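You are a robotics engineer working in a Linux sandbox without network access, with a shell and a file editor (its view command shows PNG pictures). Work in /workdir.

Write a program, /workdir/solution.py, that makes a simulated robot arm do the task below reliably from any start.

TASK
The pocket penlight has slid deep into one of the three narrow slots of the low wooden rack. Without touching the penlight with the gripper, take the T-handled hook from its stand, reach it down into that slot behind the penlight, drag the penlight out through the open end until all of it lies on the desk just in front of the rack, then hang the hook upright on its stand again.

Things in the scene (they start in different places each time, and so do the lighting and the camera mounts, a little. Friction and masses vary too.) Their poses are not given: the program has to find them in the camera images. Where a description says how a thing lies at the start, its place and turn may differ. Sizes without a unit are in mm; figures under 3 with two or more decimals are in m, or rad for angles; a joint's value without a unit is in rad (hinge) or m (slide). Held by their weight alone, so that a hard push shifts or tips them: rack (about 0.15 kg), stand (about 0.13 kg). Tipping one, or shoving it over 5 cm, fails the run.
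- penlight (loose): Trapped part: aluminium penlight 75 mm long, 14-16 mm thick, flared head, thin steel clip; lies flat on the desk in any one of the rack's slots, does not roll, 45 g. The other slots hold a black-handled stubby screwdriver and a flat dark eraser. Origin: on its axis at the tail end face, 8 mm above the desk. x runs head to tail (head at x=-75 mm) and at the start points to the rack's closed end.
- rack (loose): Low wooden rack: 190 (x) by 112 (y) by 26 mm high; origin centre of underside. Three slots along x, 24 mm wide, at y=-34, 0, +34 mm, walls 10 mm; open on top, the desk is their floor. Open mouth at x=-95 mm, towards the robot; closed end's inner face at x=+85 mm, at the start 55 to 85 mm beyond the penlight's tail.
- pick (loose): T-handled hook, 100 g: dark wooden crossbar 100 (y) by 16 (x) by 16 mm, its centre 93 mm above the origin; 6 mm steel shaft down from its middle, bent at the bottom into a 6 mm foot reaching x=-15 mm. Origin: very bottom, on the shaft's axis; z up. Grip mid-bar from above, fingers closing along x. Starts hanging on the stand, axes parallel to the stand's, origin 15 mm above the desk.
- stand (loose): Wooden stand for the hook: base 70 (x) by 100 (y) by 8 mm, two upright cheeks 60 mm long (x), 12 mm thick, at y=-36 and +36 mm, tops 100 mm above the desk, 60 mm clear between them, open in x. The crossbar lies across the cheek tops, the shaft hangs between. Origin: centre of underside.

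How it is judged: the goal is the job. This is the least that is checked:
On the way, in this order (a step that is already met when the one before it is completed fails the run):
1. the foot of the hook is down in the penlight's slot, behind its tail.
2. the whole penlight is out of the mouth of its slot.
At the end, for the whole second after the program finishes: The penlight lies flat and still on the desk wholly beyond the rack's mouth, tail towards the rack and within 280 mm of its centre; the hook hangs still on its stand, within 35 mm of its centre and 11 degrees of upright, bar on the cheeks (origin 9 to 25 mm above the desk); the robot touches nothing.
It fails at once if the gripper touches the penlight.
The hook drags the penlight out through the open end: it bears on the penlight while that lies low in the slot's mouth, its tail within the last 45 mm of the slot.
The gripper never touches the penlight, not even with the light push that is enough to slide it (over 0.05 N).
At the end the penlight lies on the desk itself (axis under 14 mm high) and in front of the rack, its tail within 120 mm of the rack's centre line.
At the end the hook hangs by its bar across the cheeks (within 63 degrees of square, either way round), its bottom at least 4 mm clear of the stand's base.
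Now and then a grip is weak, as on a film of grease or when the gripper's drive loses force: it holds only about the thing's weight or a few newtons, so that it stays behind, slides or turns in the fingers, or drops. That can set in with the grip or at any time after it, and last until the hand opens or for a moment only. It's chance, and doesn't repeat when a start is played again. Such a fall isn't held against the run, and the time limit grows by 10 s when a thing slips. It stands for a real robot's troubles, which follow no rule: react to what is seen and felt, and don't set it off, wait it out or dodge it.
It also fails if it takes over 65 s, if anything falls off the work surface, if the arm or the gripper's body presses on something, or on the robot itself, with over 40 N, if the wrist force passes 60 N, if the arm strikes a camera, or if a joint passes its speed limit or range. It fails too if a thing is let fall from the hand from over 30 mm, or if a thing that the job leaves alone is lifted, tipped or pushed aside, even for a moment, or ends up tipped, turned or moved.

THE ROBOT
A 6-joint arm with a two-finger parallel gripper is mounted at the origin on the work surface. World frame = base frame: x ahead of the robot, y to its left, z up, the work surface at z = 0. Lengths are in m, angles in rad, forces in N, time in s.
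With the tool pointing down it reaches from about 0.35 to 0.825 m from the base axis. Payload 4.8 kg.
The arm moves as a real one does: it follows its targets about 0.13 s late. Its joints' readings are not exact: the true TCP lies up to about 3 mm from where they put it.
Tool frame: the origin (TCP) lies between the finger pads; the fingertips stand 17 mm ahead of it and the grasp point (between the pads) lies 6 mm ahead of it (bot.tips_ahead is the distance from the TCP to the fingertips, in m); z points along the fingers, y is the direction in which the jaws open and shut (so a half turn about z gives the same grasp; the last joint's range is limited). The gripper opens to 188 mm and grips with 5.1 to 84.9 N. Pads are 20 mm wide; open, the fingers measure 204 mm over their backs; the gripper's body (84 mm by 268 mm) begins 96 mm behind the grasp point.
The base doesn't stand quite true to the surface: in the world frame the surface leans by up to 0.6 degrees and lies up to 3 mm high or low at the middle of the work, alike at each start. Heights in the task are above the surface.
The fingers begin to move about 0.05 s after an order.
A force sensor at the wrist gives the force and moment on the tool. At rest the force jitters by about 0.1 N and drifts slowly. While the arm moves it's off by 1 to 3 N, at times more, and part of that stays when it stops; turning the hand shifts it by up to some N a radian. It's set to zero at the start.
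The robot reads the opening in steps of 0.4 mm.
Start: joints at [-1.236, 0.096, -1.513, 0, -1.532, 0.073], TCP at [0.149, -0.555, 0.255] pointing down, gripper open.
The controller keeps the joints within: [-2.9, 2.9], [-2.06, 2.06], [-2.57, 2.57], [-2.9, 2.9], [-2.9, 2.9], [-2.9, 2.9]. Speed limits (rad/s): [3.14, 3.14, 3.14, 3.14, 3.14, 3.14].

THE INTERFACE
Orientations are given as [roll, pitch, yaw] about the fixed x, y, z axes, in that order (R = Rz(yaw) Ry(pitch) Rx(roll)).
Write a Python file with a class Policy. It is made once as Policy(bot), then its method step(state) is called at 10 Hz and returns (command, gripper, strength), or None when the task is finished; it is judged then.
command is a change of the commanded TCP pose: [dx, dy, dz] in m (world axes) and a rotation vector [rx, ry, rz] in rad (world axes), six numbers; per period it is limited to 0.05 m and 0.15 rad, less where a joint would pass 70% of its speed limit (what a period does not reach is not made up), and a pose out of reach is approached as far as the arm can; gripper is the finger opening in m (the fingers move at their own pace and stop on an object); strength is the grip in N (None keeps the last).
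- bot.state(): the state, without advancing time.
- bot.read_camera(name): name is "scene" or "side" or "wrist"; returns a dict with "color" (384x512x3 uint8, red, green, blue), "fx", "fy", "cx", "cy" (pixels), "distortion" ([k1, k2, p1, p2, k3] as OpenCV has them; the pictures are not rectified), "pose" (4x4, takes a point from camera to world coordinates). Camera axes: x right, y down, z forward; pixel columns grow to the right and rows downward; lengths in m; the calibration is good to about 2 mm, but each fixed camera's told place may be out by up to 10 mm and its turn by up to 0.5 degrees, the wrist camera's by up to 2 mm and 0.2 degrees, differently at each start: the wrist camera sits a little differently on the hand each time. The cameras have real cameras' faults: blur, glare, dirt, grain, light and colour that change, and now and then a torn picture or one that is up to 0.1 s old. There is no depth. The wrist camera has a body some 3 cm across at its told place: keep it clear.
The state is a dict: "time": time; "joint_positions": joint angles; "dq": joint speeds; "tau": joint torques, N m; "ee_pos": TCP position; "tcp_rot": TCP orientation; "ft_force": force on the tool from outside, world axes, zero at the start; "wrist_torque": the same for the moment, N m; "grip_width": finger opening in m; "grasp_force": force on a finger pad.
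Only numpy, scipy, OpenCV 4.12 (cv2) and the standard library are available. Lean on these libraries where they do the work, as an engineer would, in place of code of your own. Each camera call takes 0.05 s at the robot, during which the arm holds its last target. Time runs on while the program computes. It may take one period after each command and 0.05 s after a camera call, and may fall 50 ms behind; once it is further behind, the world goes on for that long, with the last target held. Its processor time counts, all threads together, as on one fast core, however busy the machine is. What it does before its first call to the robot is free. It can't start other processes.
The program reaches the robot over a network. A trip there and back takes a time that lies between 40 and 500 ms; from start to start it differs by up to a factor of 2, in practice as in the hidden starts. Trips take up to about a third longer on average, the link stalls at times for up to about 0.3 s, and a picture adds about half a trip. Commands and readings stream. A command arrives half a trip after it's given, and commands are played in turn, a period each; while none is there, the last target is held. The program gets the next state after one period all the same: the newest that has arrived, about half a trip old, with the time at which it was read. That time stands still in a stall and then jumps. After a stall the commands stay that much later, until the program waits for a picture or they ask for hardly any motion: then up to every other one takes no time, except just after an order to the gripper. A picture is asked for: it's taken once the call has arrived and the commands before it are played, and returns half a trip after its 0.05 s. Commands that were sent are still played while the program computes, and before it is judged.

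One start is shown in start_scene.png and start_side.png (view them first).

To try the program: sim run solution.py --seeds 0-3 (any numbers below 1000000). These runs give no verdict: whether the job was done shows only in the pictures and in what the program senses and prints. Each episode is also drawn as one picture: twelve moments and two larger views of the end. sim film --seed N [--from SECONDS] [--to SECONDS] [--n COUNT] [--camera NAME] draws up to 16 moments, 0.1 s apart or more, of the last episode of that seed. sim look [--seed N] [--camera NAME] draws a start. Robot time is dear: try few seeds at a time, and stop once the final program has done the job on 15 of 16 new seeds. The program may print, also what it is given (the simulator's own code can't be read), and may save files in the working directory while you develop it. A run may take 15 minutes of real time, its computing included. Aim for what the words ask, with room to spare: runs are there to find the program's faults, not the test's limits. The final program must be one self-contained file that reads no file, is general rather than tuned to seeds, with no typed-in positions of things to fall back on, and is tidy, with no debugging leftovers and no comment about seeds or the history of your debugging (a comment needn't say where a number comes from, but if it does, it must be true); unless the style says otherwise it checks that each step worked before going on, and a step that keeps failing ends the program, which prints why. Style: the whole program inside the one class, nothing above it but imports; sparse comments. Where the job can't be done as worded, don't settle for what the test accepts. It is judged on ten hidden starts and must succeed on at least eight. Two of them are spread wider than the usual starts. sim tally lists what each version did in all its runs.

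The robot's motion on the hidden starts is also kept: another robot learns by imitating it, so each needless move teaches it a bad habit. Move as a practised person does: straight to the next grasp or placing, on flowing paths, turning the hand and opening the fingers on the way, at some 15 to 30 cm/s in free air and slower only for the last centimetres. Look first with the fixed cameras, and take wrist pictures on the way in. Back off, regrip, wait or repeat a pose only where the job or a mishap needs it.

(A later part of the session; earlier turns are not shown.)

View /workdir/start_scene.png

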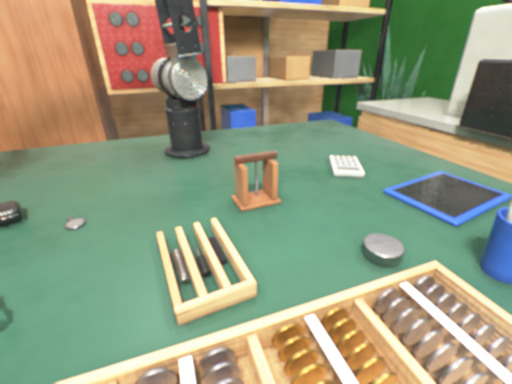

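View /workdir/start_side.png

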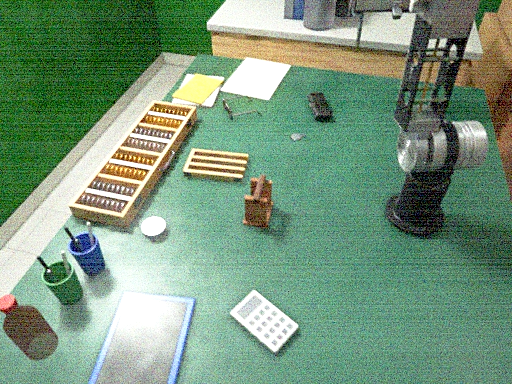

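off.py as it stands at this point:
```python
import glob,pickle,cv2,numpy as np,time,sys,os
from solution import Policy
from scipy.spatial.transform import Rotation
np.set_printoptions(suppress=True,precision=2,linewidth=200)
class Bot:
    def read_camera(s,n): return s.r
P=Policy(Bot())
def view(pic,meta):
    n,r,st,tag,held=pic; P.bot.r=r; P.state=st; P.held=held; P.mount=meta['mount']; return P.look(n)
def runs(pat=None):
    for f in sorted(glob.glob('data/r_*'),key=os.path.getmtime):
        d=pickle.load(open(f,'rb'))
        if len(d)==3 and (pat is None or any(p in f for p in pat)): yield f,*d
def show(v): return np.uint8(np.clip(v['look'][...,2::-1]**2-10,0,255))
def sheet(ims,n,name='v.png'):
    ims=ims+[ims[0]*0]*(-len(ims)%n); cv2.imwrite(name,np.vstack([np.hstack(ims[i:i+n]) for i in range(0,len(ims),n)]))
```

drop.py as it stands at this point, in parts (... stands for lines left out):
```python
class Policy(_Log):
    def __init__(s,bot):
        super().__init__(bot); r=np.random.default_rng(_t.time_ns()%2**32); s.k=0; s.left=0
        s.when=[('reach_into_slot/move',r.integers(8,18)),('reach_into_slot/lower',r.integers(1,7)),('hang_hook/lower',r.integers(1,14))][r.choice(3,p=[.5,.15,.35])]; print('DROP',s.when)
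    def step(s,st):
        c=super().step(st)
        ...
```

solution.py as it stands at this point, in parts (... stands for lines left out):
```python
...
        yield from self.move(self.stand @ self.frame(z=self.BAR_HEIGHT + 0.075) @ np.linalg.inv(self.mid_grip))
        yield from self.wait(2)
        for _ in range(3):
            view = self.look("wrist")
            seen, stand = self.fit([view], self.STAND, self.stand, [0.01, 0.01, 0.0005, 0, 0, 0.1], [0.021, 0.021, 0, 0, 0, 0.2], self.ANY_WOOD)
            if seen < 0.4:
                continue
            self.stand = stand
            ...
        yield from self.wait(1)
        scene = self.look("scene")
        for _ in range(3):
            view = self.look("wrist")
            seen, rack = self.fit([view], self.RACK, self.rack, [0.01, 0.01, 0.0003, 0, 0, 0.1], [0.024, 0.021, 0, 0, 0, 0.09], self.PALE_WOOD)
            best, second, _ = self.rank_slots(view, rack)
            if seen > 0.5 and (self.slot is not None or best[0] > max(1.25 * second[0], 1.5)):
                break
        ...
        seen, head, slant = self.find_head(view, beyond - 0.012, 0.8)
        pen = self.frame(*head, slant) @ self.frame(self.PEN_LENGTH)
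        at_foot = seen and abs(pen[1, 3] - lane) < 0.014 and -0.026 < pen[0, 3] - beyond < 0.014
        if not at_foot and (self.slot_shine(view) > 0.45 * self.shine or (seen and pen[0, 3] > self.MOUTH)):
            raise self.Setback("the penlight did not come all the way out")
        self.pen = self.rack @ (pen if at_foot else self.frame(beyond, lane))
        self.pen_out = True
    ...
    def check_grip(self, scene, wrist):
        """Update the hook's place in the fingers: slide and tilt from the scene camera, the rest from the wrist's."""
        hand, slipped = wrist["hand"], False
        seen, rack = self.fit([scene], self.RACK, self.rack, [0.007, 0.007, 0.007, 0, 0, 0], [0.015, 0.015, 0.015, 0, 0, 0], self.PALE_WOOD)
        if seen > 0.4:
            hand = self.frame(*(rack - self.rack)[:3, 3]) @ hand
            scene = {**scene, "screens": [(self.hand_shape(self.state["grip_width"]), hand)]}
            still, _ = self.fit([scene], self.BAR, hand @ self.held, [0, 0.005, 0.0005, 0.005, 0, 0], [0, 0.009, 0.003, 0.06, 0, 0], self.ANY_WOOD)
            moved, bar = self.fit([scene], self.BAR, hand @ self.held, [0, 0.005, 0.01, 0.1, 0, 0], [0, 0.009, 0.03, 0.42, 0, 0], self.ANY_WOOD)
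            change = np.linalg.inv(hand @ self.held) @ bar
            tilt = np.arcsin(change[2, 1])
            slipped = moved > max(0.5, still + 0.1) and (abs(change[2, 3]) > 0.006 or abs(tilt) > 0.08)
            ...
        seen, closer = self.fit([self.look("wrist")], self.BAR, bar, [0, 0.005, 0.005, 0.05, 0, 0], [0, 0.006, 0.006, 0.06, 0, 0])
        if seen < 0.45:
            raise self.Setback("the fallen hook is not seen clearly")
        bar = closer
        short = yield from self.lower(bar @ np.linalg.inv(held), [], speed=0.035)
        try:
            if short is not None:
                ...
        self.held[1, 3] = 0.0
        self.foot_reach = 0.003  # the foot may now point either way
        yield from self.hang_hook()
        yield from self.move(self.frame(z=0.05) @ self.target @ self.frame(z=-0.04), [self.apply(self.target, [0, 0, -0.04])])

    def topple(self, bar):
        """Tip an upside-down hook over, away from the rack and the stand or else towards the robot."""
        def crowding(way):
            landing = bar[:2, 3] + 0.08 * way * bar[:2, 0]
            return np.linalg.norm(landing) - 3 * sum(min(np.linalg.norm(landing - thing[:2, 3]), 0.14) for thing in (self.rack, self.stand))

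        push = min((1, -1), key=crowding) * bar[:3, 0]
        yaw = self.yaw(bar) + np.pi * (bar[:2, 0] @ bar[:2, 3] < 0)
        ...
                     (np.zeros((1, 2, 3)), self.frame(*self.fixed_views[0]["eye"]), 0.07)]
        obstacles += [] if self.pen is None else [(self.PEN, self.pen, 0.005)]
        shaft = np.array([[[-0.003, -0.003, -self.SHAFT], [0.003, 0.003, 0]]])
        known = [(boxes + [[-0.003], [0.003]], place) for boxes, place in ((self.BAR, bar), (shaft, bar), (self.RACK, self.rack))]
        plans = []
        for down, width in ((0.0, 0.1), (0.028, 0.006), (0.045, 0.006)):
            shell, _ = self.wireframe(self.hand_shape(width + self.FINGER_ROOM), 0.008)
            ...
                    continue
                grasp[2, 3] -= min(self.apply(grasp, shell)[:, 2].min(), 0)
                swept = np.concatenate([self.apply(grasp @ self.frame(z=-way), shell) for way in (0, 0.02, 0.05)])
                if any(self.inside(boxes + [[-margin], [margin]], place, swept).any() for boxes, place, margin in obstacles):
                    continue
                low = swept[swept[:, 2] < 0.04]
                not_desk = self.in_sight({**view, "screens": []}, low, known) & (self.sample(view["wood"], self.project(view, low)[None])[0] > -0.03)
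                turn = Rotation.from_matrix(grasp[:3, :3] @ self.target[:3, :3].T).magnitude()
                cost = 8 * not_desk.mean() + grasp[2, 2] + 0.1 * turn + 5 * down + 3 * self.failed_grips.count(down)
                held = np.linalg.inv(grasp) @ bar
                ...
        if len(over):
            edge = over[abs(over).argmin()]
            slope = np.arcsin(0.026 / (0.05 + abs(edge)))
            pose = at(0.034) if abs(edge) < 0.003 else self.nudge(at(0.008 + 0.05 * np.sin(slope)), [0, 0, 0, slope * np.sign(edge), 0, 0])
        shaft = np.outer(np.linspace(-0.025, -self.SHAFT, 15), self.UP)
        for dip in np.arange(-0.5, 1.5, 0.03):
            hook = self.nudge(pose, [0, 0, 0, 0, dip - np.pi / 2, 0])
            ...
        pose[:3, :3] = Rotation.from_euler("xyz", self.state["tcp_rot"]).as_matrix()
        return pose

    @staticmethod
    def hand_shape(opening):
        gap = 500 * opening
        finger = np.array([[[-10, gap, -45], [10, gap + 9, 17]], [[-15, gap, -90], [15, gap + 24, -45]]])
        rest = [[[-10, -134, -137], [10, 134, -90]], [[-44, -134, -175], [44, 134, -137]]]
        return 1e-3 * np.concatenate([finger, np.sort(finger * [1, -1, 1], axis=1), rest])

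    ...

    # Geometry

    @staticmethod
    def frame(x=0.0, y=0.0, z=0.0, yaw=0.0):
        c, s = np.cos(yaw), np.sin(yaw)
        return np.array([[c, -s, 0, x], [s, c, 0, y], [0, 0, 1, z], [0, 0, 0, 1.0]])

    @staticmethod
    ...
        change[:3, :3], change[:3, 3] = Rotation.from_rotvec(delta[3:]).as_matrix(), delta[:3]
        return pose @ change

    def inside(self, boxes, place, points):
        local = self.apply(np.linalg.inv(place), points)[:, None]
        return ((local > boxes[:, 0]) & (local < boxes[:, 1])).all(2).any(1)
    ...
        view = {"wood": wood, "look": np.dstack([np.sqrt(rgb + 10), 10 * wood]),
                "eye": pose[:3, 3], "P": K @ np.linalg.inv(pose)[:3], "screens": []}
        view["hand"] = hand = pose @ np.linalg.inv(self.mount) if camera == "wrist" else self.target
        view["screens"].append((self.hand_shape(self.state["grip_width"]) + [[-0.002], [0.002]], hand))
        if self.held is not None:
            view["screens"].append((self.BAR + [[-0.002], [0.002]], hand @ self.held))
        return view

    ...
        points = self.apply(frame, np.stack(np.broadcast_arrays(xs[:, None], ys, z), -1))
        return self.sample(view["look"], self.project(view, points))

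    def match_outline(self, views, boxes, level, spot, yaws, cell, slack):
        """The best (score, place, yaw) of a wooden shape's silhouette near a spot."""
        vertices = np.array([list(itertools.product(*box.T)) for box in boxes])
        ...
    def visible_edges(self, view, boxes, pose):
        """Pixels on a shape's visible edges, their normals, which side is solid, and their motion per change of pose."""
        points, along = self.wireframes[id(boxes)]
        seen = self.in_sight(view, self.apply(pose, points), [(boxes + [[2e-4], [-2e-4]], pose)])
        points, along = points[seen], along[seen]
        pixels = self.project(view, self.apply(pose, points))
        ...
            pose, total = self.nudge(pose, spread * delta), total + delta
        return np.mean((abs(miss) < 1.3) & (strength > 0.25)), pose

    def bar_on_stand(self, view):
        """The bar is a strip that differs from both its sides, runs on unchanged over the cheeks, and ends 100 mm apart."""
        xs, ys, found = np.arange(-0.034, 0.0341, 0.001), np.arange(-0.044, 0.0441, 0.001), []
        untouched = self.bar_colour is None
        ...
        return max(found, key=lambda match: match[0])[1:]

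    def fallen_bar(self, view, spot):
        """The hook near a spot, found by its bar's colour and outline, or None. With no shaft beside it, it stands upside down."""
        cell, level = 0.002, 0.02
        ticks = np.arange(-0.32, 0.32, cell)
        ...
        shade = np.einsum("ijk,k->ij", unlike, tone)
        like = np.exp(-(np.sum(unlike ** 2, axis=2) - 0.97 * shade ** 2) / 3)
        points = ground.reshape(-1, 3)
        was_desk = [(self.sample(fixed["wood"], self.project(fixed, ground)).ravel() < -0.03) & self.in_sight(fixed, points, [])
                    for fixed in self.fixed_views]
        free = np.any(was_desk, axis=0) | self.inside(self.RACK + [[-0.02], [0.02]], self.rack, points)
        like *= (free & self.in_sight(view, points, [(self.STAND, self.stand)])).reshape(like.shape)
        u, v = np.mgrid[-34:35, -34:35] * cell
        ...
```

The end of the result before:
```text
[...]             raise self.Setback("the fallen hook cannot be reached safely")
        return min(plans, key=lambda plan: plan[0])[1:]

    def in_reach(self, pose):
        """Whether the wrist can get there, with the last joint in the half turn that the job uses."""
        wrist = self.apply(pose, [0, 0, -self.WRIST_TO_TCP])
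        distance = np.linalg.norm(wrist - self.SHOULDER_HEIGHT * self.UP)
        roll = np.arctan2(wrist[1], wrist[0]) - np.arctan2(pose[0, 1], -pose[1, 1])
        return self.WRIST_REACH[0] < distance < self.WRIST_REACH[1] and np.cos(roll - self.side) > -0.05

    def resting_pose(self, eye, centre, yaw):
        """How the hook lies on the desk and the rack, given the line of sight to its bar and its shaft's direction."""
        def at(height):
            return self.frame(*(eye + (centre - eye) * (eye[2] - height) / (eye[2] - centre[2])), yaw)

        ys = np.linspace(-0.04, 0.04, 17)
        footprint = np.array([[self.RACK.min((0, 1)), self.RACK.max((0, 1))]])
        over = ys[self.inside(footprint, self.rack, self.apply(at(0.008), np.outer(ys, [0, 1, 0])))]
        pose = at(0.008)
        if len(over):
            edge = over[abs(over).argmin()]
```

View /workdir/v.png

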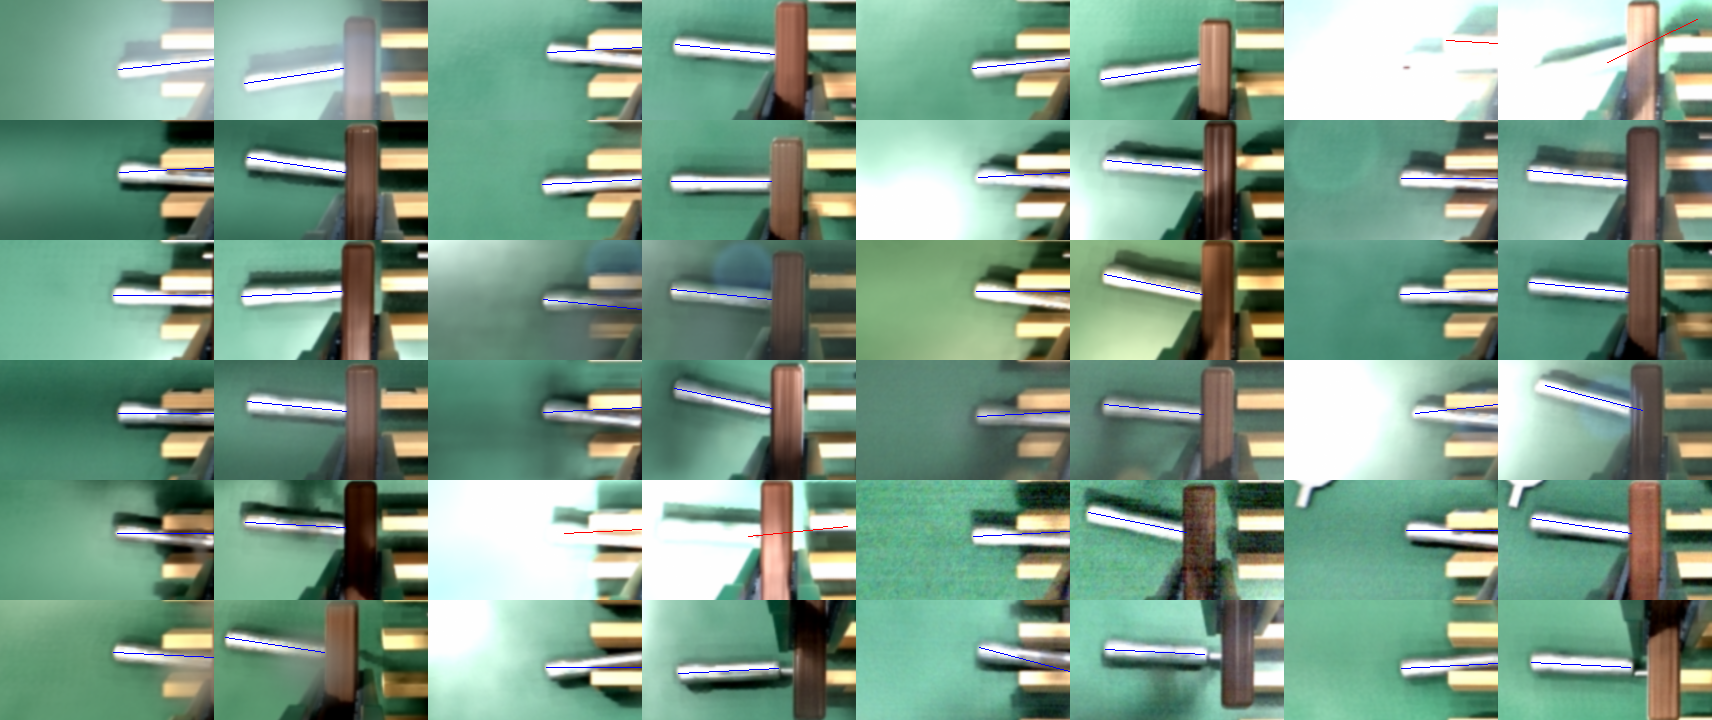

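```bash
cd /workdir; python3 - <<'E'
import re
s=open('solution.py').read()
def rep(a,b):
    global s
    assert a in s,a
    s=s.replace(a,b)
a=s.index("    def fit("); b=s.index("    def bar_on_stand")
s=s[:a]+'''    def fit(self, view, boxes, pose, spread, search=(0,) * 6, cue=(0, 0, 0, 0)):
        """Fit a pose to the picture's edges; returns the share of edge points found, and the pose.
        For each of the shape's six axes, spread is the uncertainty and search the range that is scanned first."""
        search, pitch = np.array(search, float), np.repeat([0.003, 0.003 / abs(boxes).max()], 3)
        for blur in (1.2, 0.3):
            pixels, normal, solid, motion = self.visible_edges(view, boxes, pose)
            if len(pixels) < 10:
                return 0.0, pose
            ticks = [np.linspace(-w, w, 2 * int(np.ceil(w / p - 0.01)) + 1) for w, p in zip(search, pitch)]
            grid = np.float32(list(itertools.product(*ticks)))
            moved = cv2.gemm(grid, np.float32(motion.reshape(6, -1)), 1, None, 0).reshape(len(grid), -1, 2)
            image = cv2.GaussianBlur(view["look"], (0, 0), blur)
            score = self.edge_evidence(image, moved + np.float32(pixels), normal, solid, cue).sum(1)
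            pose = self.nudge(pose, grid[score.argmax()])
            search, pitch = np.minimum(search, pitch), pitch / 3

        spread, total = np.array(spread, float), np.zeros(6)
        for reach in (3, 2):
            pixels, normal, solid, motion = self.visible_edges(view, boxes, pose)
            if len(pixels) < 10:
                return 0.0, pose
            steps = np.arange(-reach - 1, reach + 2)[:, None, None]
            evidence = self.edge_evidence(view["look"], pixels + steps * normal, normal, solid, cue)
            peak = evidence[1:-1].argmax(0) + 1
            left, mid, right = (evidence[peak + k, np.arange(len(peak))] for k in (-1, 0, 1))
            weight = strength = np.clip(mid, 0, 1) * (mid >= np.maximum(left, right))
            offset = peak - reach - 1 + np.clip(0.5 * (right - left) / (2 * mid - left - right + 1e-6), -0.5, 0.5)
            slope = (motion * normal).sum(2).T * spread
            for _ in range(6):
                weighted = slope.T * weight
                delta = np.linalg.solve(weighted @ slope + 1.7 * np.eye(6), weighted @ offset - 1.7 * total)
                miss = offset - slope @ delta
                weight = strength / (1 + strength * (miss / 0.7) ** 2)
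            pose, total = self.nudge(pose, spread * delta), total + delta
        return np.mean((abs(miss) < 1.3) & (strength > 0.25)), pose

'''+s[b:]
s=re.sub(r'self\.fit\(\[(view|scene|self\.look\("wrist"\))\]',r'self.fit(\1',s)
rep("[0.01, 0.01, 0.0005, 0, 0, 0.1], [0.021","[0.01, 0.01, 0.0005, 0, 0, 0.1],\n                                   [0.021")
rep("[0.01, 0.01, 0.0003, 0, 0, 0.1], [0.024","[0.01, 0.01, 0.0003, 0, 0, 0.1],\n                                  [0.024")
rep("[0.007, 0.007, 0.007, 0, 0, 0], [0.015","[0.007, 0.007, 0.007, 0, 0, 0],\n                              [0.015")
rep("[0, 0.005, 0.0005, 0.005, 0, 0], [0, 0.009","[0, 0.005, 0.0005, 0.005, 0, 0],\n                                [0, 0.009")
rep("[0, 0.005, 0.01, 0.1, 0, 0], [0, 0.009","[0, 0.005, 0.01, 0.1, 0, 0],\n                                  [0, 0.009")
rep('''        seen, closer = self.fit(self.look("wrist"), self.BAR, bar, [0, 0.005, 0.005, 0.05, 0, 0], [0, 0.006, 0.006, 0.06, 0, 0])
''','''        view = self.look("wrist")
        seen, bar = self.fit(view, self.BAR, bar, [0, 0.005, 0.005, 0.05, 0, 0], [0, 0.006, 0.006, 0.06, 0, 0])
''')
rep("        bar = closer\n","")
rep('''        yield from self.move(self.frame(z=0.05) @ self.target @ self.frame(z=-0.04), [self.apply(self.target, [0, 0, -0.04])])
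''','''        back = self.target @ self.frame(z=-0.04)
        yield from self.move(self.frame(z=0.05) @ back, [back[:3, 3]])
''')
rep('''            return np.linalg.norm(landing) - 3 * sum(min(np.linalg.norm(landing - thing[:2, 3]), 0.14) for thing in (self.rack, self.stand))
''','''            room = sum(min(np.linalg.norm(landing - thing[:2, 3]), 0.14) for thing in (self.rack, self.stand))
            return np.linalg.norm(landing) - 3 * room
''')
rep('''        known = [(boxes + [[-0.003], [0.003]], place) for boxes, place in ((self.BAR, bar), (shaft, bar), (self.RACK, self.rack))]
''','''        known = [(self.grown(self.BAR, 0.003), bar), (self.grown(shaft, 0.003), bar), (self.grown(self.RACK, 0.003), self.rack)]
''')
rep('''                not_desk = self.in_sight({**view, "screens": []}, low, known) & (self.sample(view["wood"], self.project(view, low)[None])[0] > -0.03)
''','''                not_desk = self.in_sight({**view, "screens": []}, low, known) & ~self.shows_desk(view, low[None])
''')
rep('''        was_desk = [(self.sample(fixed["wood"], self.project(fixed, ground)).ravel() < -0.03) & self.in_sight(fixed, points, [])
                    for fixed in self.fixed_views]
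''','''        was_desk = [self.shows_desk(fixed, ground) & self.in_sight(fixed, points, []) for fixed in self.fixed_views]
''')
rep("    def match_outline",'''    def shows_desk(self, view, grid):
        return self.sample(view["wood"], self.project(view, grid)).ravel() < -0.03

    def match_outline''')
rep("    def inside(",'''    @staticmethod
    def grown(boxes, margin):
        return boxes + [[-margin], [margin]]

    def inside(''')
rep("boxes + [[-margin], [margin]], place, swept","self.grown(boxes, margin), place, swept")
rep("self.RACK + [[-0.02], [0.02]]","self.grown(self.RACK, 0.02)")
rep("boxes + [[2e-4], [-2e-4]]","self.grown(boxes, -2e-4)")
rep("self.BAR + [[-0.002], [0.002]]","self.grown(self.BAR, 0.002)")
rep('self.hand_shape(self.state["grip_width"]) + [[-0.002], [0.002]]','self.grown(self.hand_shape(self.state["grip_width"]), 0.002)')
rep('''        if not at_foot and (self.slot_shine(view) > 0.45 * self.shine or (seen and pen[0, 3] > self.MOUTH)):
''','''        glare = self.patch(view, self.rack, head[:1] - 0.008, head[1:2], 0.009)[0, 0, 0] > 14
        if not at_foot and (self.slot_shine(view) > 0.45 * self.shine or (seen and not glare and pen[0, 3] > self.MOUTH)):
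''')
rep('''            pose = at(0.034) if abs(edge) < 0.003 else self.nudge(at(0.008 + 0.05 * np.sin(slope)), [0, 0, 0, slope * np.sign(edge), 0, 0])
''','''            propped = self.nudge(at(0.008 + 0.05 * np.sin(slope)), [0, 0, 0, slope * np.sign(edge), 0, 0])
            pose = at(0.034) if abs(edge) < 0.003 else propped
''')
rep('''        sides, bar = self.fit(view, self.BAR, bar @ self.frame(y=shifts[ends.argmax()]), [''','''        bar = bar @ self.frame(y=shifts[ends.argmax()])
        sides, bar = self.fit(view, self.BAR, bar, [''')
rep('''"""The bar is a strip that differs from both its sides, runs on unchanged over the cheeks, and ends 100 mm apart."""''','''"""(Whether seen, its pose) for the bar: a strip unlike both its sides that runs on unchanged over the cheeks."""''')
rep('''"""The hook near a spot, found by its bar's colour and outline, or None. With no shaft beside it, it stands upside down."""''','''"""The hook near a spot, by its bar's colour and outline, or None. A bar with no shaft beside it is upside down."""''')
open('solution.py','w').write(s)
E
sed -n '325,$p' solution.py; python3 - <<'E'
from off import *
m=[]
for f,log,pics,meta in list(runs())[8:]:
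    for ph in ('reach_into_slot/lower','hang_hook/lower'):
        L=[l for l in log if l[3]==ph]
        z=np.array([l[0]['ft_force'][2] for l in L])
        if len(z)>10: m.append((max(z[i]-np.median(z[max(0,i-7):i+1]) for i in range(len(z)-11,len(z))).round(1),ph[:4],f[-8:-4]))
print(sorted(m)[-10:])
E
```

```text
        roll = np.arctan2(wrist[1], wrist[0]) - np.arctan2(pose[0, 1], -pose[1, 1])
        return self.WRIST_REACH[0] < distance < self.WRIST_REACH[1] and np.cos(roll - self.side) > -0.05

    def resting_pose(self, eye, centre, yaw):
        """How the hook lies on the desk and the rack, given the line of sight to its bar and its shaft's direction."""
        def at(height):
            return self.frame(*(eye + (centre - eye) * (eye[2] - height) / (eye[2] - centre[2])), yaw)

        ys = np.linspace(-0.04, 0.04, 17)
        footprint = np.array([[self.RACK.min((0, 1)), self.RACK.max((0, 1))]])
        over = ys[self.inside(footprint, self.rack, self.apply(at(0.008), np.outer(ys, [0, 1, 0])))]
        pose = at(0.008)
        if len(over):
            edge = over[abs(over).argmin()]
            slope = np.arcsin(0.026 / (0.05 + abs(edge)))
            propped = self.nudge(at(0.008 + 0.05 * np.sin(slope)), [0, 0, 0, slope * np.sign(edge), 0, 0])
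            pose = at(0.034) if abs(edge) < 0.003 else propped
        shaft = np.outer(np.linspace(-0.025, -self.SHAFT, 15), self.UP)
        for dip in np.arange(-0.5, 1.5, 0.03):
            hook = self.nudge(pose, [0, 0, 0, 0, dip - np.pi / 2, 0])
            points = self.apply(hook, shaft) - 0.003 * self.UP
            if points[:, 2].min() < 0 or self.inside(self.RACK, self.rack, points).any():
                break
        return hook

    # Motion

    def hand(self):
        pose = self.frame(*self.state["ee_pos"])
        pose[:3, :3] = Rotation.from_euler("xyz", self.state["tcp_rot"]).as_matrix()
        return pose

    @staticmethod
    def hand_shape(opening):
        gap = 500 * opening
        finger = np.array([[[-10, gap, -45], [10, gap + 9, 17]], [[-15, gap, -90], [15, gap + 24, -45]]])
        rest = [[[-10, -134, -137], [10, 134, -90]], [[-44, -134, -175], [44, 134, -137]]]
        return 1e-3 * np.concatenate([finger, np.sort(finger * [1, -1, 1], axis=1), rest])

    def hook_at(self, frame, x, y, z):
        """The tool pose that puts the bottom of the held hook's shaft at a point of a frame."""
        return frame @ self.frame(x, y, z + self.SHAFT) @ np.linalg.inv(self.held)

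    def command(self, pose):
        if self.held is not None and self.state["grip_width"] < self.gripped - 0.004:
            over_stand = np.linalg.norm((self.hand() - self.stand)[:2, 3]) < 0.05
            self.held, self.lost_at = None, None if over_stand else self.state["ee_pos"]
            raise self.Setback("the hook slipped out of the fingers")
        turn = Rotation.from_matrix(pose[:3, :3] @ self.target[:3, :3].T).as_rotvec()
        change, self.target = np.r_[pose[:3, 3] - self.target[:3, 3], turn], pose.copy()
        return change, self.opening, self.STRENGTH

    def wait(self, periods):
        for _ in range(periods):
            yield self.command(self.target)

    def path(self, goal, via=(), speed=SPEED, creep=SPEED, blend=0.06):
        """One pose per period, flowing past the via points to the goal; creep is the speed of the last 25 mm."""
        start = self.target.copy()
        corners = np.array([start[:3, 3], *via, goal[:3, 3]])
        points, t = [corners[:1]], np.linspace(0, 1, 20)[:, None]
        for i in range(1, len(corners) - 1):
            a, b = (leg * min(0.9 if outer else 0.5, blend / (np.linalg.norm(leg) + 1e-9)) for leg, outer in
                    ((corners[i - 1] - corners[i], i == 1), (corners[i + 1] - corners[i], i == len(corners) - 2)))
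            points.append(corners[i] + (1 - t) ** 2 * a + t ** 2 * b)
        points = np.concatenate(points + [corners[-1:]])
        along = np.r_[0, np.cumsum(np.linalg.norm(np.diff(points, axis=0), axis=1) + 1e-7)]
        s, ds = np.linspace(0, along[-1], 200, retstep=True)
        points = np.transpose([np.interp(s, along, axis) for axis in points.T])
        bend = np.linalg.norm(gaussian_filter1d(np.diff(points, 2, axis=0), 2, axis=0), axis=1) / ds ** 2
        turn = Rotation.from_matrix(goal[:3, :3] @ start[:3, :3].T).as_rotvec()
        share = np.minimum(s / (0.9 * s[-1]), 1)
        share = share ** 2 * (3 - 2 * share)
        limit = np.minimum.reduce([np.r_[0, np.sqrt(1.5 * self.ACCEL / (bend + 1e-6)), 0],
                                   np.where(s[-1] - s < 0.025, min(creep, speed), speed),
                                   self.TURN_RATE / (np.gradient(share, ds) * np.linalg.norm(turn) + 1e-6)])
        pace = np.sqrt(np.min(limit ** 2 + 2 * self.ACCEL * abs(s[:, None] - s), axis=1))
        clock = np.r_[0, np.cumsum(2 * ds / (pace[1:] + pace[:-1]))]
        for now in np.linspace(0, clock[-1], int(np.ceil(clock[-1] / self.PERIOD)) + 1)[1:]:
            pose = self.frame(*[np.interp(now, clock, axis) for axis in points.T])
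            pose[:3, :3] = Rotation.from_rotvec(turn * np.interp(now, clock, share)).as_matrix() @ start[:3, :3]
            yield pose

    def move(self, goal, via=(), **pace):
        for pose in self.path(goal, via, **pace):
            yield self.command(pose)

    def lower(self, goal, via, creep=0.065, **pace):
        """Come down to the goal by feel. If something is met, rest on it and return how far short that is."""
        loads = []
        for pose in [*self.path(goal, via, creep=creep, **pace), goal, goal]:
            load, hand = self.state["ft_force"][2], self.hand()
            loads.append(load)
            if np.linalg.norm((hand - goal)[:3, 3]) < 0.06 and load > np.median(loads[-8:]) + 5:
                hand[2, 3] += 0.001
                hand[:3, :3] = self.target[:3, :3]
                yield self.command(hand)
                return hand[2, 3] - goal[2, 3]
            yield self.command(pose)
        return None

    def grip(self, width):
        for _ in range(2):
            self.opening = 0.0
            for waited in range(9):
                yield self.command(self.target)
                on_it = abs(self.state["grip_width"] - width) < 0.004
                if on_it and waited > 1 and self.state["grasp_force"] > 0.7 * self.STRENGTH:
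                    self.gripped = self.state["grip_width"]
                    return
            self.opening = width + self.FINGER_ROOM
            yield from self.wait(3)
            if not on_it:
                break
        raise self.Setback("the fingers did not get a firm hold")

    def release(self):
        self.held, self.opening = None, self.gripped + self.FINGER_ROOM
        for _ in range(10):
            yield self.command(self.target)
            if self.state["grip_width"] > self.gripped + 0.003:
                return
        raise self.Setback("the fingers did not open")

    # Geometry

    @staticmethod
    def frame(x=0.0, y=0.0, z=0.0, yaw=0.0):
        c, s = np.cos(yaw), np.sin(yaw)
        return np.array([[c, -s, 0, x], [s, c, 0, y], [0, 0, 1, z], [0, 0, 0, 1.0]])

    @staticmethod
    def yaw(pose):
        return np.arctan2(pose[1, 0], pose[0, 0])

    @staticmethod
    def apply(transform, points):
        return np.einsum("ij,...j->...i", transform[:3, :3], points) + transform[:3, 3]

    @staticmethod
    def nudge(pose, delta):
        change = np.eye(4)
        change[:3, :3], change[:3, 3] = Rotation.from_rotvec(delta[3:]).as_matrix(), delta[:3]
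        return pose @ change

    @staticmethod
    def grown(boxes, margin):
        return boxes + [[-margin], [margin]]

    def inside(self, boxes, place, points):
        local = self.apply(np.linalg.inv(place), points)[:, None]
        return ((local > boxes[:, 0]) & (local < boxes[:, 1])).all(2).any(1)

    @staticmethod
    def hits(boxes, eye, points, reach=1.0):
        """Whether the rays from the eye to the points meet a box."""
        inverse = 1 / ((points - eye).T[:, None] + 1e-12)
        low, high = ((boxes[:, k] - eye).T[..., None] * inverse for k in (0, 1))
        near, far = np.minimum(low, high).max(0), np.maximum(low, high).min(0)
        return ((near < far) & (near < reach) & (far > 0)).any(0)

    @staticmethod
    def wireframe(boxes, spacing):
        """Points on the outer edges of a shape, and the edges' directions."""
        points, directions = [], []
        for box, axis in itertools.product(boxes, range(3)):
            u, v, w = np.eye(3)[[axis - 1, axis - 2, axis]]
            count = max(int((box[1, axis] - box[0, axis]) / spacing), 2)
            ticks = np.linspace(*box[:, axis], 2 * count + 1)[1::2]
            for a, b in itertools.product(box, box):
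                line = a * u + b * v + np.outer(ticks, w)
                probes = line[:, None, None] + 1e-4 * np.array([u + v, u - v, v - u, -u - v])[:, None]
                solid = ((probes > boxes[:, 0]) & (probes < boxes[:, 1])).all(3).any(2)
                points.append(line[solid.sum(1) == 1])
                directions.append(np.tile(w, (len(points[-1]), 1)))
        return np.concatenate(points), np.concatenate(directions)

    # Vision

    def look(self, camera):
        raw = self.bot.read_camera(camera)
        K, pose = np.array([[raw["fx"], 0, raw["cx"]], [0, raw["fy"], raw["cy"]], [0, 0, 1]]), np.array(raw["pose"])
        rgb = cv2.GaussianBlur(np.float32(cv2.undistort(raw["color"], K, np.array(raw["distortion"], float))), (0, 0), 0.8)
        r, g, b = cv2.split(rgb)
        wood = (r - 0.75 * g - 0.25 * b) / (r + g + 20)
        view = {"wood": wood, "look": np.dstack([np.sqrt(rgb + 10), 10 * wood]),
                "eye": pose[:3, 3], "P": K @ np.linalg.inv(pose)[:3], "screens": []}
        view["hand"] = hand = pose @ np.linalg.inv(self.mount) if camera == "wrist" else self.target
        view["screens"].append((self.grown(self.hand_shape(self.state["grip_width"]), 0.002), hand))
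        if self.held is not None:
            view["screens"].append((self.grown(self.BAR, 0.002), hand @ self.held))
        return view

    def project(self, view, points):
        image = self.apply(view["P"], points)
        return image[..., :2] / image[..., 2:]

    @staticmethod
    def sample(image, pixels):
        return cv2.remap(image, np.float32(pixels), None, cv2.INTER_LINEAR, borderMode=cv2.BORDER_REPLICATE)

    @staticmethod
    def top_view(view, image, corner, size, cell):
        grid = np.array([[cell, 0, corner[0]], [0, cell, corner[1]], [0, 0, corner[2]], [0, 0, 1]])
        return cv2.warpPerspective(image, view["P"] @ grid, size, flags=cv2.INTER_LINEAR | cv2.WARP_INVERSE_MAP,
                                   borderMode=cv2.BORDER_REPLICATE)

    def patch(self, view, frame, xs, ys, z):
        """The picture laid out on a level plane of a frame: rows along xs, columns along ys."""
        points = self.apply(frame, np.stack(np.broadcast_arrays(xs[:, None], ys, z), -1))
        return self.sample(view["look"], self.project(view, points))

    def shows_desk(self, view, grid):
        return self.sample(view["wood"], self.project(view, grid)).ravel() < -0.03

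    def match_outline(self, views, boxes, level, spot, yaws, cell, slack):
        """The best (score, place, yaw) of a wooden shape's silhouette near a spot."""
        vertices = np.array([list(itertools.product(*box.T)) for box in boxes])
        half, slack = int(0.14 / cell), int(slack / cell)
        corner, size = np.r_[spot - cell * (half + slack), level], (2 * (half + slack) + 1,) * 2
        patches = [np.clip(self.top_view(view, view["wood"], corner, size, cell), -0.06, 0.08) for view in views]
        play = np.ones((2 * int(0.008 / cell) + 1,) * 2)
        found = []
        for yaw in yaws:
            world, total = self.apply(self.frame(*spot, yaw=yaw), vertices), 0
            for view, patch in zip(views, patches):
                ray = world - view["eye"]
                flat = view["eye"][:2] + ray[..., :2] * (level - view["eye"][2]) / ray[..., 2:]
                shape = np.zeros((2 * half + 1,) * 2, np.uint8)
                for box in np.int32(16 * ((flat - spot) / cell + half)):
                    cv2.fillConvexPoly(shape, cv2.convexHull(box), 255, cv2.LINE_8, 4)
                score = cv2.matchTemplate(patch, np.float32(shape), cv2.TM_CCOEFF_NORMED)
                total = total + (0.3 * score + 0.7 * cv2.dilate(score, play)) / len(views)
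            _, best, _, at = cv2.minMaxLoc(total)
            found.append((best, spot + cell * (np.array(at) - slack), yaw))
        return max(found, key=lambda match: match[0])

    def locate(self, name, boxes, level, turn):
        """Search the arm's reach for a wooden shape that is turned by up to `turn` from facing the robot."""
        views, cell, tile, corner = self.fixed_views, 0.006, 20, np.array([0.12, -0.6, level])
        maps = [cv2.blur(self.top_view(view, view["wood"], corner, (120, 200), cell), (5, 5)) for view in views]
        wood, tiles = np.minimum(np.minimum(*maps), 0.08), []
        for row, col in itertools.product(range(0, 200, tile), range(0, 120, tile)):
            spot = corner[:2] + cell * (np.array([col, row]) + tile / 2)
            if 0.26 < np.hypot(*spot) < 0.8:
                tiles.append((np.percentile(wood[row:row + tile, col:col + tile], 93), spot))
        turns = np.arange(-turn, turn + 0.01, 0.3)
        rough = [self.match_outline(views, boxes, level, spot, np.arctan2(spot[1], spot[0]) + turns, cell, 0.07)
                 for _, spot in sorted(tiles, key=lambda match: -match[0])[:14]]
        fine = [self.match_outline(views, boxes, level, spot, yaw + 0.07 * np.arange(-3, 4), 0.003, 0.03)
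                for _, spot, yaw in sorted(rough, key=lambda match: -match[0])[:3]]
        score, spot, yaw = max(fine, key=lambda match: match[0])
        if score < 0.5:
            raise self.Setback(f"the fixed cameras do not show the {name}")
        return self.frame(*spot, yaw=yaw)

    def in_sight(self, view, points, screens):
        pixels = self.project(view, points)
        seen = ((pixels > 4) & (pixels < np.array(view["wood"].shape[::-1]) - 5)).all(1)
        for boxes, place in screens + view["screens"]:
            back = np.linalg.inv(place)
            seen &= ~self.hits(boxes, self.apply(back, view["eye"]), self.apply(back, points))
        return seen

    def visible_edges(self, view, boxes, pose):
        """Pixels on a shape's visible edges, their normals, which side is solid, and their motion per change of pose."""
        points, along = self.wireframes[id(boxes)]
        seen = self.in_sight(view, self.apply(pose, points), [(self.grown(boxes, -2e-4), pose)])
        points, along = points[seen], along[seen]
        pixels = self.project(view, self.apply(pose, points))
        eye = self.apply(np.linalg.inv(pose), view["eye"])
        across = np.cross(along, points - eye)
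        across *= 5e-4 / np.linalg.norm(across, axis=1, keepdims=True)
        solid = 1.0 * self.hits(boxes, eye, points + across, 9) - self.hits(boxes, eye, points - across, 9)
        tangent, side = (self.project(view, self.apply(pose, points + d)) - pixels for d in (5e-4 * along, across))
        normal = tangent[:, ::-1] * [1, -1]
        normal *= np.sign((side * normal).sum(1, keepdims=True)) / (np.linalg.norm(normal, axis=1, keepdims=True) + 1e-12)
        motion = [self.project(view, self.apply(self.nudge(pose, d), points)) - pixels for d in 1e-4 * np.eye(6)]
        return pixels, normal, solid, np.array(motion) / 1e-4

    def edge_evidence(self, image, pixels, normal, solid, cue):
        pixels, normal = np.float32(pixels), np.float32(normal)
        change = self.sample(image, pixels + normal) - self.sample(image, pixels - normal)
        contrast = np.sqrt(np.einsum("ijk,ijk->ij", change, change))
        inward = np.einsum("ijk,k->ij", change, np.float32(cue)) * np.float32(solid)
        return contrast / (contrast + 1.5) + 0.7 * inward / (abs(inward) + 0.5)

    def fit(self, view, boxes, pose, spread, search=(0,) * 6, cue=(0, 0, 0, 0)):
        """Fit a pose to the picture's edges; returns the share of edge points found, and the pose.
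        For each of the shape's six axes, spread is the uncertainty and search the range that is scanned first."""
        search, pitch = np.array(search, float), np.repeat([0.003, 0.003 / abs(boxes).max()], 3)
        for blur in (1.2, 0.3):
            pixels, normal, solid, motion = self.visible_edges(view, boxes, pose)
            if len(pixels) < 10:
                return 0.0, pose
            ticks = [np.linspace(-w, w, 2 * int(np.ceil(w / p - 0.01)) + 1) for w, p in zip(search, pitch)]
            grid = np.float32(list(itertools.product(*ticks)))
            moved = cv2.gemm(grid, np.float32(motion.reshape(6, -1)), 1, None, 0).reshape(len(grid), -1, 2)
            image = cv2.GaussianBlur(view["look"], (0, 0), blur)
            score = self.edge_evidence(image, moved + np.float32(pixels), normal, solid, cue).sum(1)
            pose = self.nudge(pose, grid[score.argmax()])
            search, pitch = np.minimum(search, pitch), pitch / 3

        spread, total = np.array(spread, float), np.zeros(6)
        for reach in (3, 2):
            pixels, normal, solid, motion = self.visible_edges(view, boxes, pose)
            if len(pixels) < 10:
                return 0.0, pose
            steps = np.arange(-reach - 1, reach + 2)[:, None, None]
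            evidence = self.edge_evidence(view["look"], pixels + steps * normal, normal, solid, cue)
            peak = evidence[1:-1].argmax(0) + 1
            left, mid, right = (evidence[peak + k, np.arange(len(peak))] for k in (-1, 0, 1))
            weight = strength = np.clip(mid, 0, 1) * (mid >= np.maximum(left, right))
            offset = peak - reach - 1 + np.clip(0.5 * (right - left) / (2 * mid - left - right + 1e-6), -0.5, 0.5)
            slope = (motion * normal).sum(2).T * spread
            for _ in range(6):
                weighted = slope.T * weight
                delta = np.linalg.solve(weighted @ slope + 1.7 * np.eye(6), weighted @ offset - 1.7 * total)
                miss = offset - slope @ delta
                weight = strength / (1 + strength * (miss / 0.7) ** 2)
            pose, total = self.nudge(pose, spread * delta), total + delta
        return np.mean((abs(miss) < 1.3) & (strength > 0.25)), pose

    def bar_on_stand(self, view):
        """(Whether seen, its pose) for the bar: a strip unlike both its sides that runs on unchanged over the cheeks."""
        xs, ys, found = np.arange(-0.034, 0.0341, 0.001), np.arange(-0.044, 0.0441, 0.001), []
        untouched = self.bar_colour is None
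        for yaw in [0.0] if untouched else np.arange(-0.2, 0.201, 0.025):
            hung = self.stand @ self.frame(z=self.BAR_HEIGHT, yaw=yaw)
            strip = self.patch(view, hung, xs, ys, 0.003)
            body, beside = cv2.blur(strip, (1, 11)), cv2.blur(strip, (1, 3))
            ridge = np.minimum(*[np.linalg.norm(body[10:-10] - flank, axis=2) for flank in (beside[:-20], beside[20:])])
            breaks = np.linalg.norm(body[10:-10, 3:] - body[10:-10, :-3], axis=2)
            grain = np.sqrt(np.maximum(cv2.blur(strip ** 2, (1, 11)) - body ** 2, 0).sum(2))[10:-10]
            score = (ridge / (ridge + 2)).mean(1) - 0.3 * breaks.mean(1) - 0.1 * grain.mean(1)
            found.append((score.max(), hung @ self.frame(xs[10 + score.argmax()])))
        score, bar = max(found, key=lambda match: match[0])
        shifts = np.arange(-0.016, 0.0161, 0.0005)
        near, far = (self.end_evidence(view, bar, shifts + sign * self.side * self.BAR_END) for sign in (-1, 1))
        ends = near + maximum_filter1d(far, 9)
        bar = bar @ self.frame(y=shifts[ends.argmax()])
        sides, bar = self.fit(view, self.BAR, bar, [0.003, 0, 0, 0, 0, 0.01 if untouched else 0.05])
        return score + sides > (0.55 if untouched else 0.7) and ends.max() > 0.45, bar

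    def end_evidence(self, view, bar, ys):
        """How much the bar seems to end at each y: a change along it that does not go on beside it."""
        xs = np.arange(-14, 15) * 1e-3
        change = self.patch(view, bar, xs, ys + 7e-4, 0.003) - self.patch(view, bar, xs, ys - 7e-4, 0.003)
        besides = 0, change[:3].mean(0), change[-3:].mean(0)
        own = np.min([np.linalg.norm(change[10:19].mean(0) - beside, axis=1) for beside in besides], axis=0)
        return gaussian_filter1d(own / (own + 1), 2)

    def rank_slots(self, view, rack):
        """(brightness, slot, tail's x, tail's y) of the longest bright thing in each slot, the brightest first."""
        xs, found = np.arange(self.MOUTH, self.CLOSED_END, 0.001), []
        for slot in self.SLOTS:
            ys = slot + np.arange(-8, 9) * 1e-3
            red = self.patch(view, rack, xs, ys, 0.01)[..., 0]
            line = median_filter(red, (1, 11))[:, 5:12].max(1)
            clear = self.in_sight(view, self.apply(rack, np.outer(xs, [1, 0, 0]) + [0, slot, 0.01]), [])
            clear[:138] = True
            score, tail = max((np.percentile(line[t - 72:t - 3], 25) - np.median(line[t + 4:t + 40][clear[t + 4:t + 40]])
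                               + 0.5 * (line[t - 6:t].mean() - line[t:t + 6].mean()), t) for t in range(85, 131))
            across = np.maximum(red[tail - 30:tail - 3].mean(0) - red[tail + 3:tail + 12].mean(0), 1e-3)
            found.append((score, slot, xs[tail], np.average(ys, weights=across)))
        return sorted(found, reverse=True)

    def slot_shine(self, view):
        """How much brighter than its empty far end the penlight's slot is, at its brightest over 30 mm."""
        xs = np.arange(self.MOUTH + 0.015, self.CLOSED_END - 0.012, 0.001)
        line = self.patch(view, self.rack, xs, self.slot + np.arange(-4, 5) * 1e-3, 0.01)[..., 0].mean(1)
        return np.convolve(line, np.ones(30) / 30, "valid").max() - np.median(line[-35:])

    def find_head(self, view, start, widest):
        """Follow the penlight outwards from x = start in front of its slot: (whether seen, its head, its slant)."""
        xs, ys, found = np.arange(0, 0.09, 0.001), np.arange(-0.03, 0.0301, 0.001), []
        for slant in np.arange(-widest, widest + 0.01, 0.05):
            ray = self.frame(start, self.slot, yaw=np.pi + slant)
            strip = self.patch(view, self.rack @ ray, xs, ys, 0.009)[..., 0]
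            body, beside = cv2.blur(strip, (11, 1)), cv2.blur(strip, (3, 1))
            ridge = np.maximum(body[:, 11:-11] - np.maximum(beside[:, :-22], beside[:, 22:]), 0)
            gain = np.cumsum(ridge - max(0.45 * ridge[6:24].mean(0).max(), 0.4), axis=0)
            end, side = np.unravel_index(gain.argmax(), gain.shape)
            seen = end > 15 and ridge[:end, side].mean() > 0.8
            found.append((gain.max(), seen, self.apply(ray, [xs[end], ys[side + 11], 0]), slant))
        return max(found, key=lambda match: match[0])[1:]

    def fallen_bar(self, view, spot):
        """The hook near a spot, by its bar's colour and outline, or None. A bar with no shaft beside it is upside down."""
        cell, level = 0.002, 0.02
        ticks = np.arange(-0.32, 0.32, cell)
        ground = np.stack(np.broadcast_arrays(spot[0] + ticks[:, None], spot[1] + ticks, level), -1)
        unlike = self.patch(view, np.eye(4), spot[0] + ticks, spot[1] + ticks, level) - self.bar_colour
        tone = np.r_[self.bar_colour[:3], 0] / np.linalg.norm(self.bar_colour[:3])
        shade = np.einsum("ijk,k->ij", unlike, tone)
        like = np.exp(-(np.sum(unlike ** 2, axis=2) - 0.97 * shade ** 2) / 3)
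        points = ground.reshape(-1, 3)
        was_desk = [self.shows_desk(fixed, ground) & self.in_sight(fixed, points, []) for fixed in self.fixed_views]
        free = np.any(was_desk, axis=0) | self.inside(self.grown(self.RACK, 0.02), self.rack, points)
        like *= (free & self.in_sight(view, points, [(self.STAND, self.stand)])).reshape(like.shape)
        u, v = np.mgrid[-34:35, -34:35] * cell
        found = []
        for yaw in np.arange(0, np.pi, 0.08):
            x, y = abs(u * np.cos(yaw) + v * np.sin(yaw)), abs(v * np.cos(yaw) - u * np.sin(yaw))
            core, ring = (x < 0.006) & (y < 0.048), (x < 0.018) & (y < 0.064) & ((x > 0.011) | (y > 0.054))
            score = cv2.filter2D(like, -1, core / core.sum() - ring / ring.sum())
            for row, col in np.argwhere((score > 0.15) & (score == cv2.dilate(score, np.ones((15, 15))))):
                for turn in (yaw, yaw + np.pi):
                    shaft = self.shaft_evidence(view, self.frame(*ground[row, col], turn))
                    found.append((score[row, col] + shaft, ground[row, col], turn, False))
                found.append((score[row, col] + 0.62, ground[row, col], yaw, True))
        score, centre, yaw, standing = max(found, key=lambda match: match[0], default=(0, None, 0, False))
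        if score < 1.1:
            return None
        if standing:
            return self.frame(*centre, yaw) @ np.diag([1, -1, -1, 1])
        bar = self.resting_pose(view["eye"], centre, yaw)
        return self.fit(view, self.BAR, bar, [0, 0.005, 0.005, 0.1, 0, 0], [0, 0.003, 0.003, 0.06, 0, 0])[1]

    def shaft_evidence(self, view, bar):
        """How much a thin, even line seems to run from the bar's middle along its frame's x."""
        strip = self.patch(view, bar, np.arange(0.014, 0.08, 0.001), np.arange(-0.013, 0.0131, 0.001), -0.008)
        ridge = np.minimum(*[np.linalg.norm(strip[:, 5:-5] - flank, axis=2) for flank in (strip[:, :-10], strip[:, 10:])])
        breaks = np.linalg.norm(strip[3:, 5:-5] - strip[:-3, 5:-5], axis=2)
        return np.max(np.mean(ridge / (ridge + 1), axis=0) - 0.1 * np.median(breaks, axis=0))
[(np.float64(1.7), 'hang', '5499'), (np.float64(1.7), 'hang', '8663'), (np.float64(1.7), 'reac', '8575'), (np.float64(1.8), 'reac', '8572'), (np.float64(2.0), 'reac', '3160'), (np.float64(2.0), 'reac', '5774'), (np.float64(2.2), 'hang', '1374'), (np.float64(2.2), 'hang', '1724'), (np.float64(2.9), 'hang', '9051'), (np.float64(4.2), 'reac', '5173')]
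```

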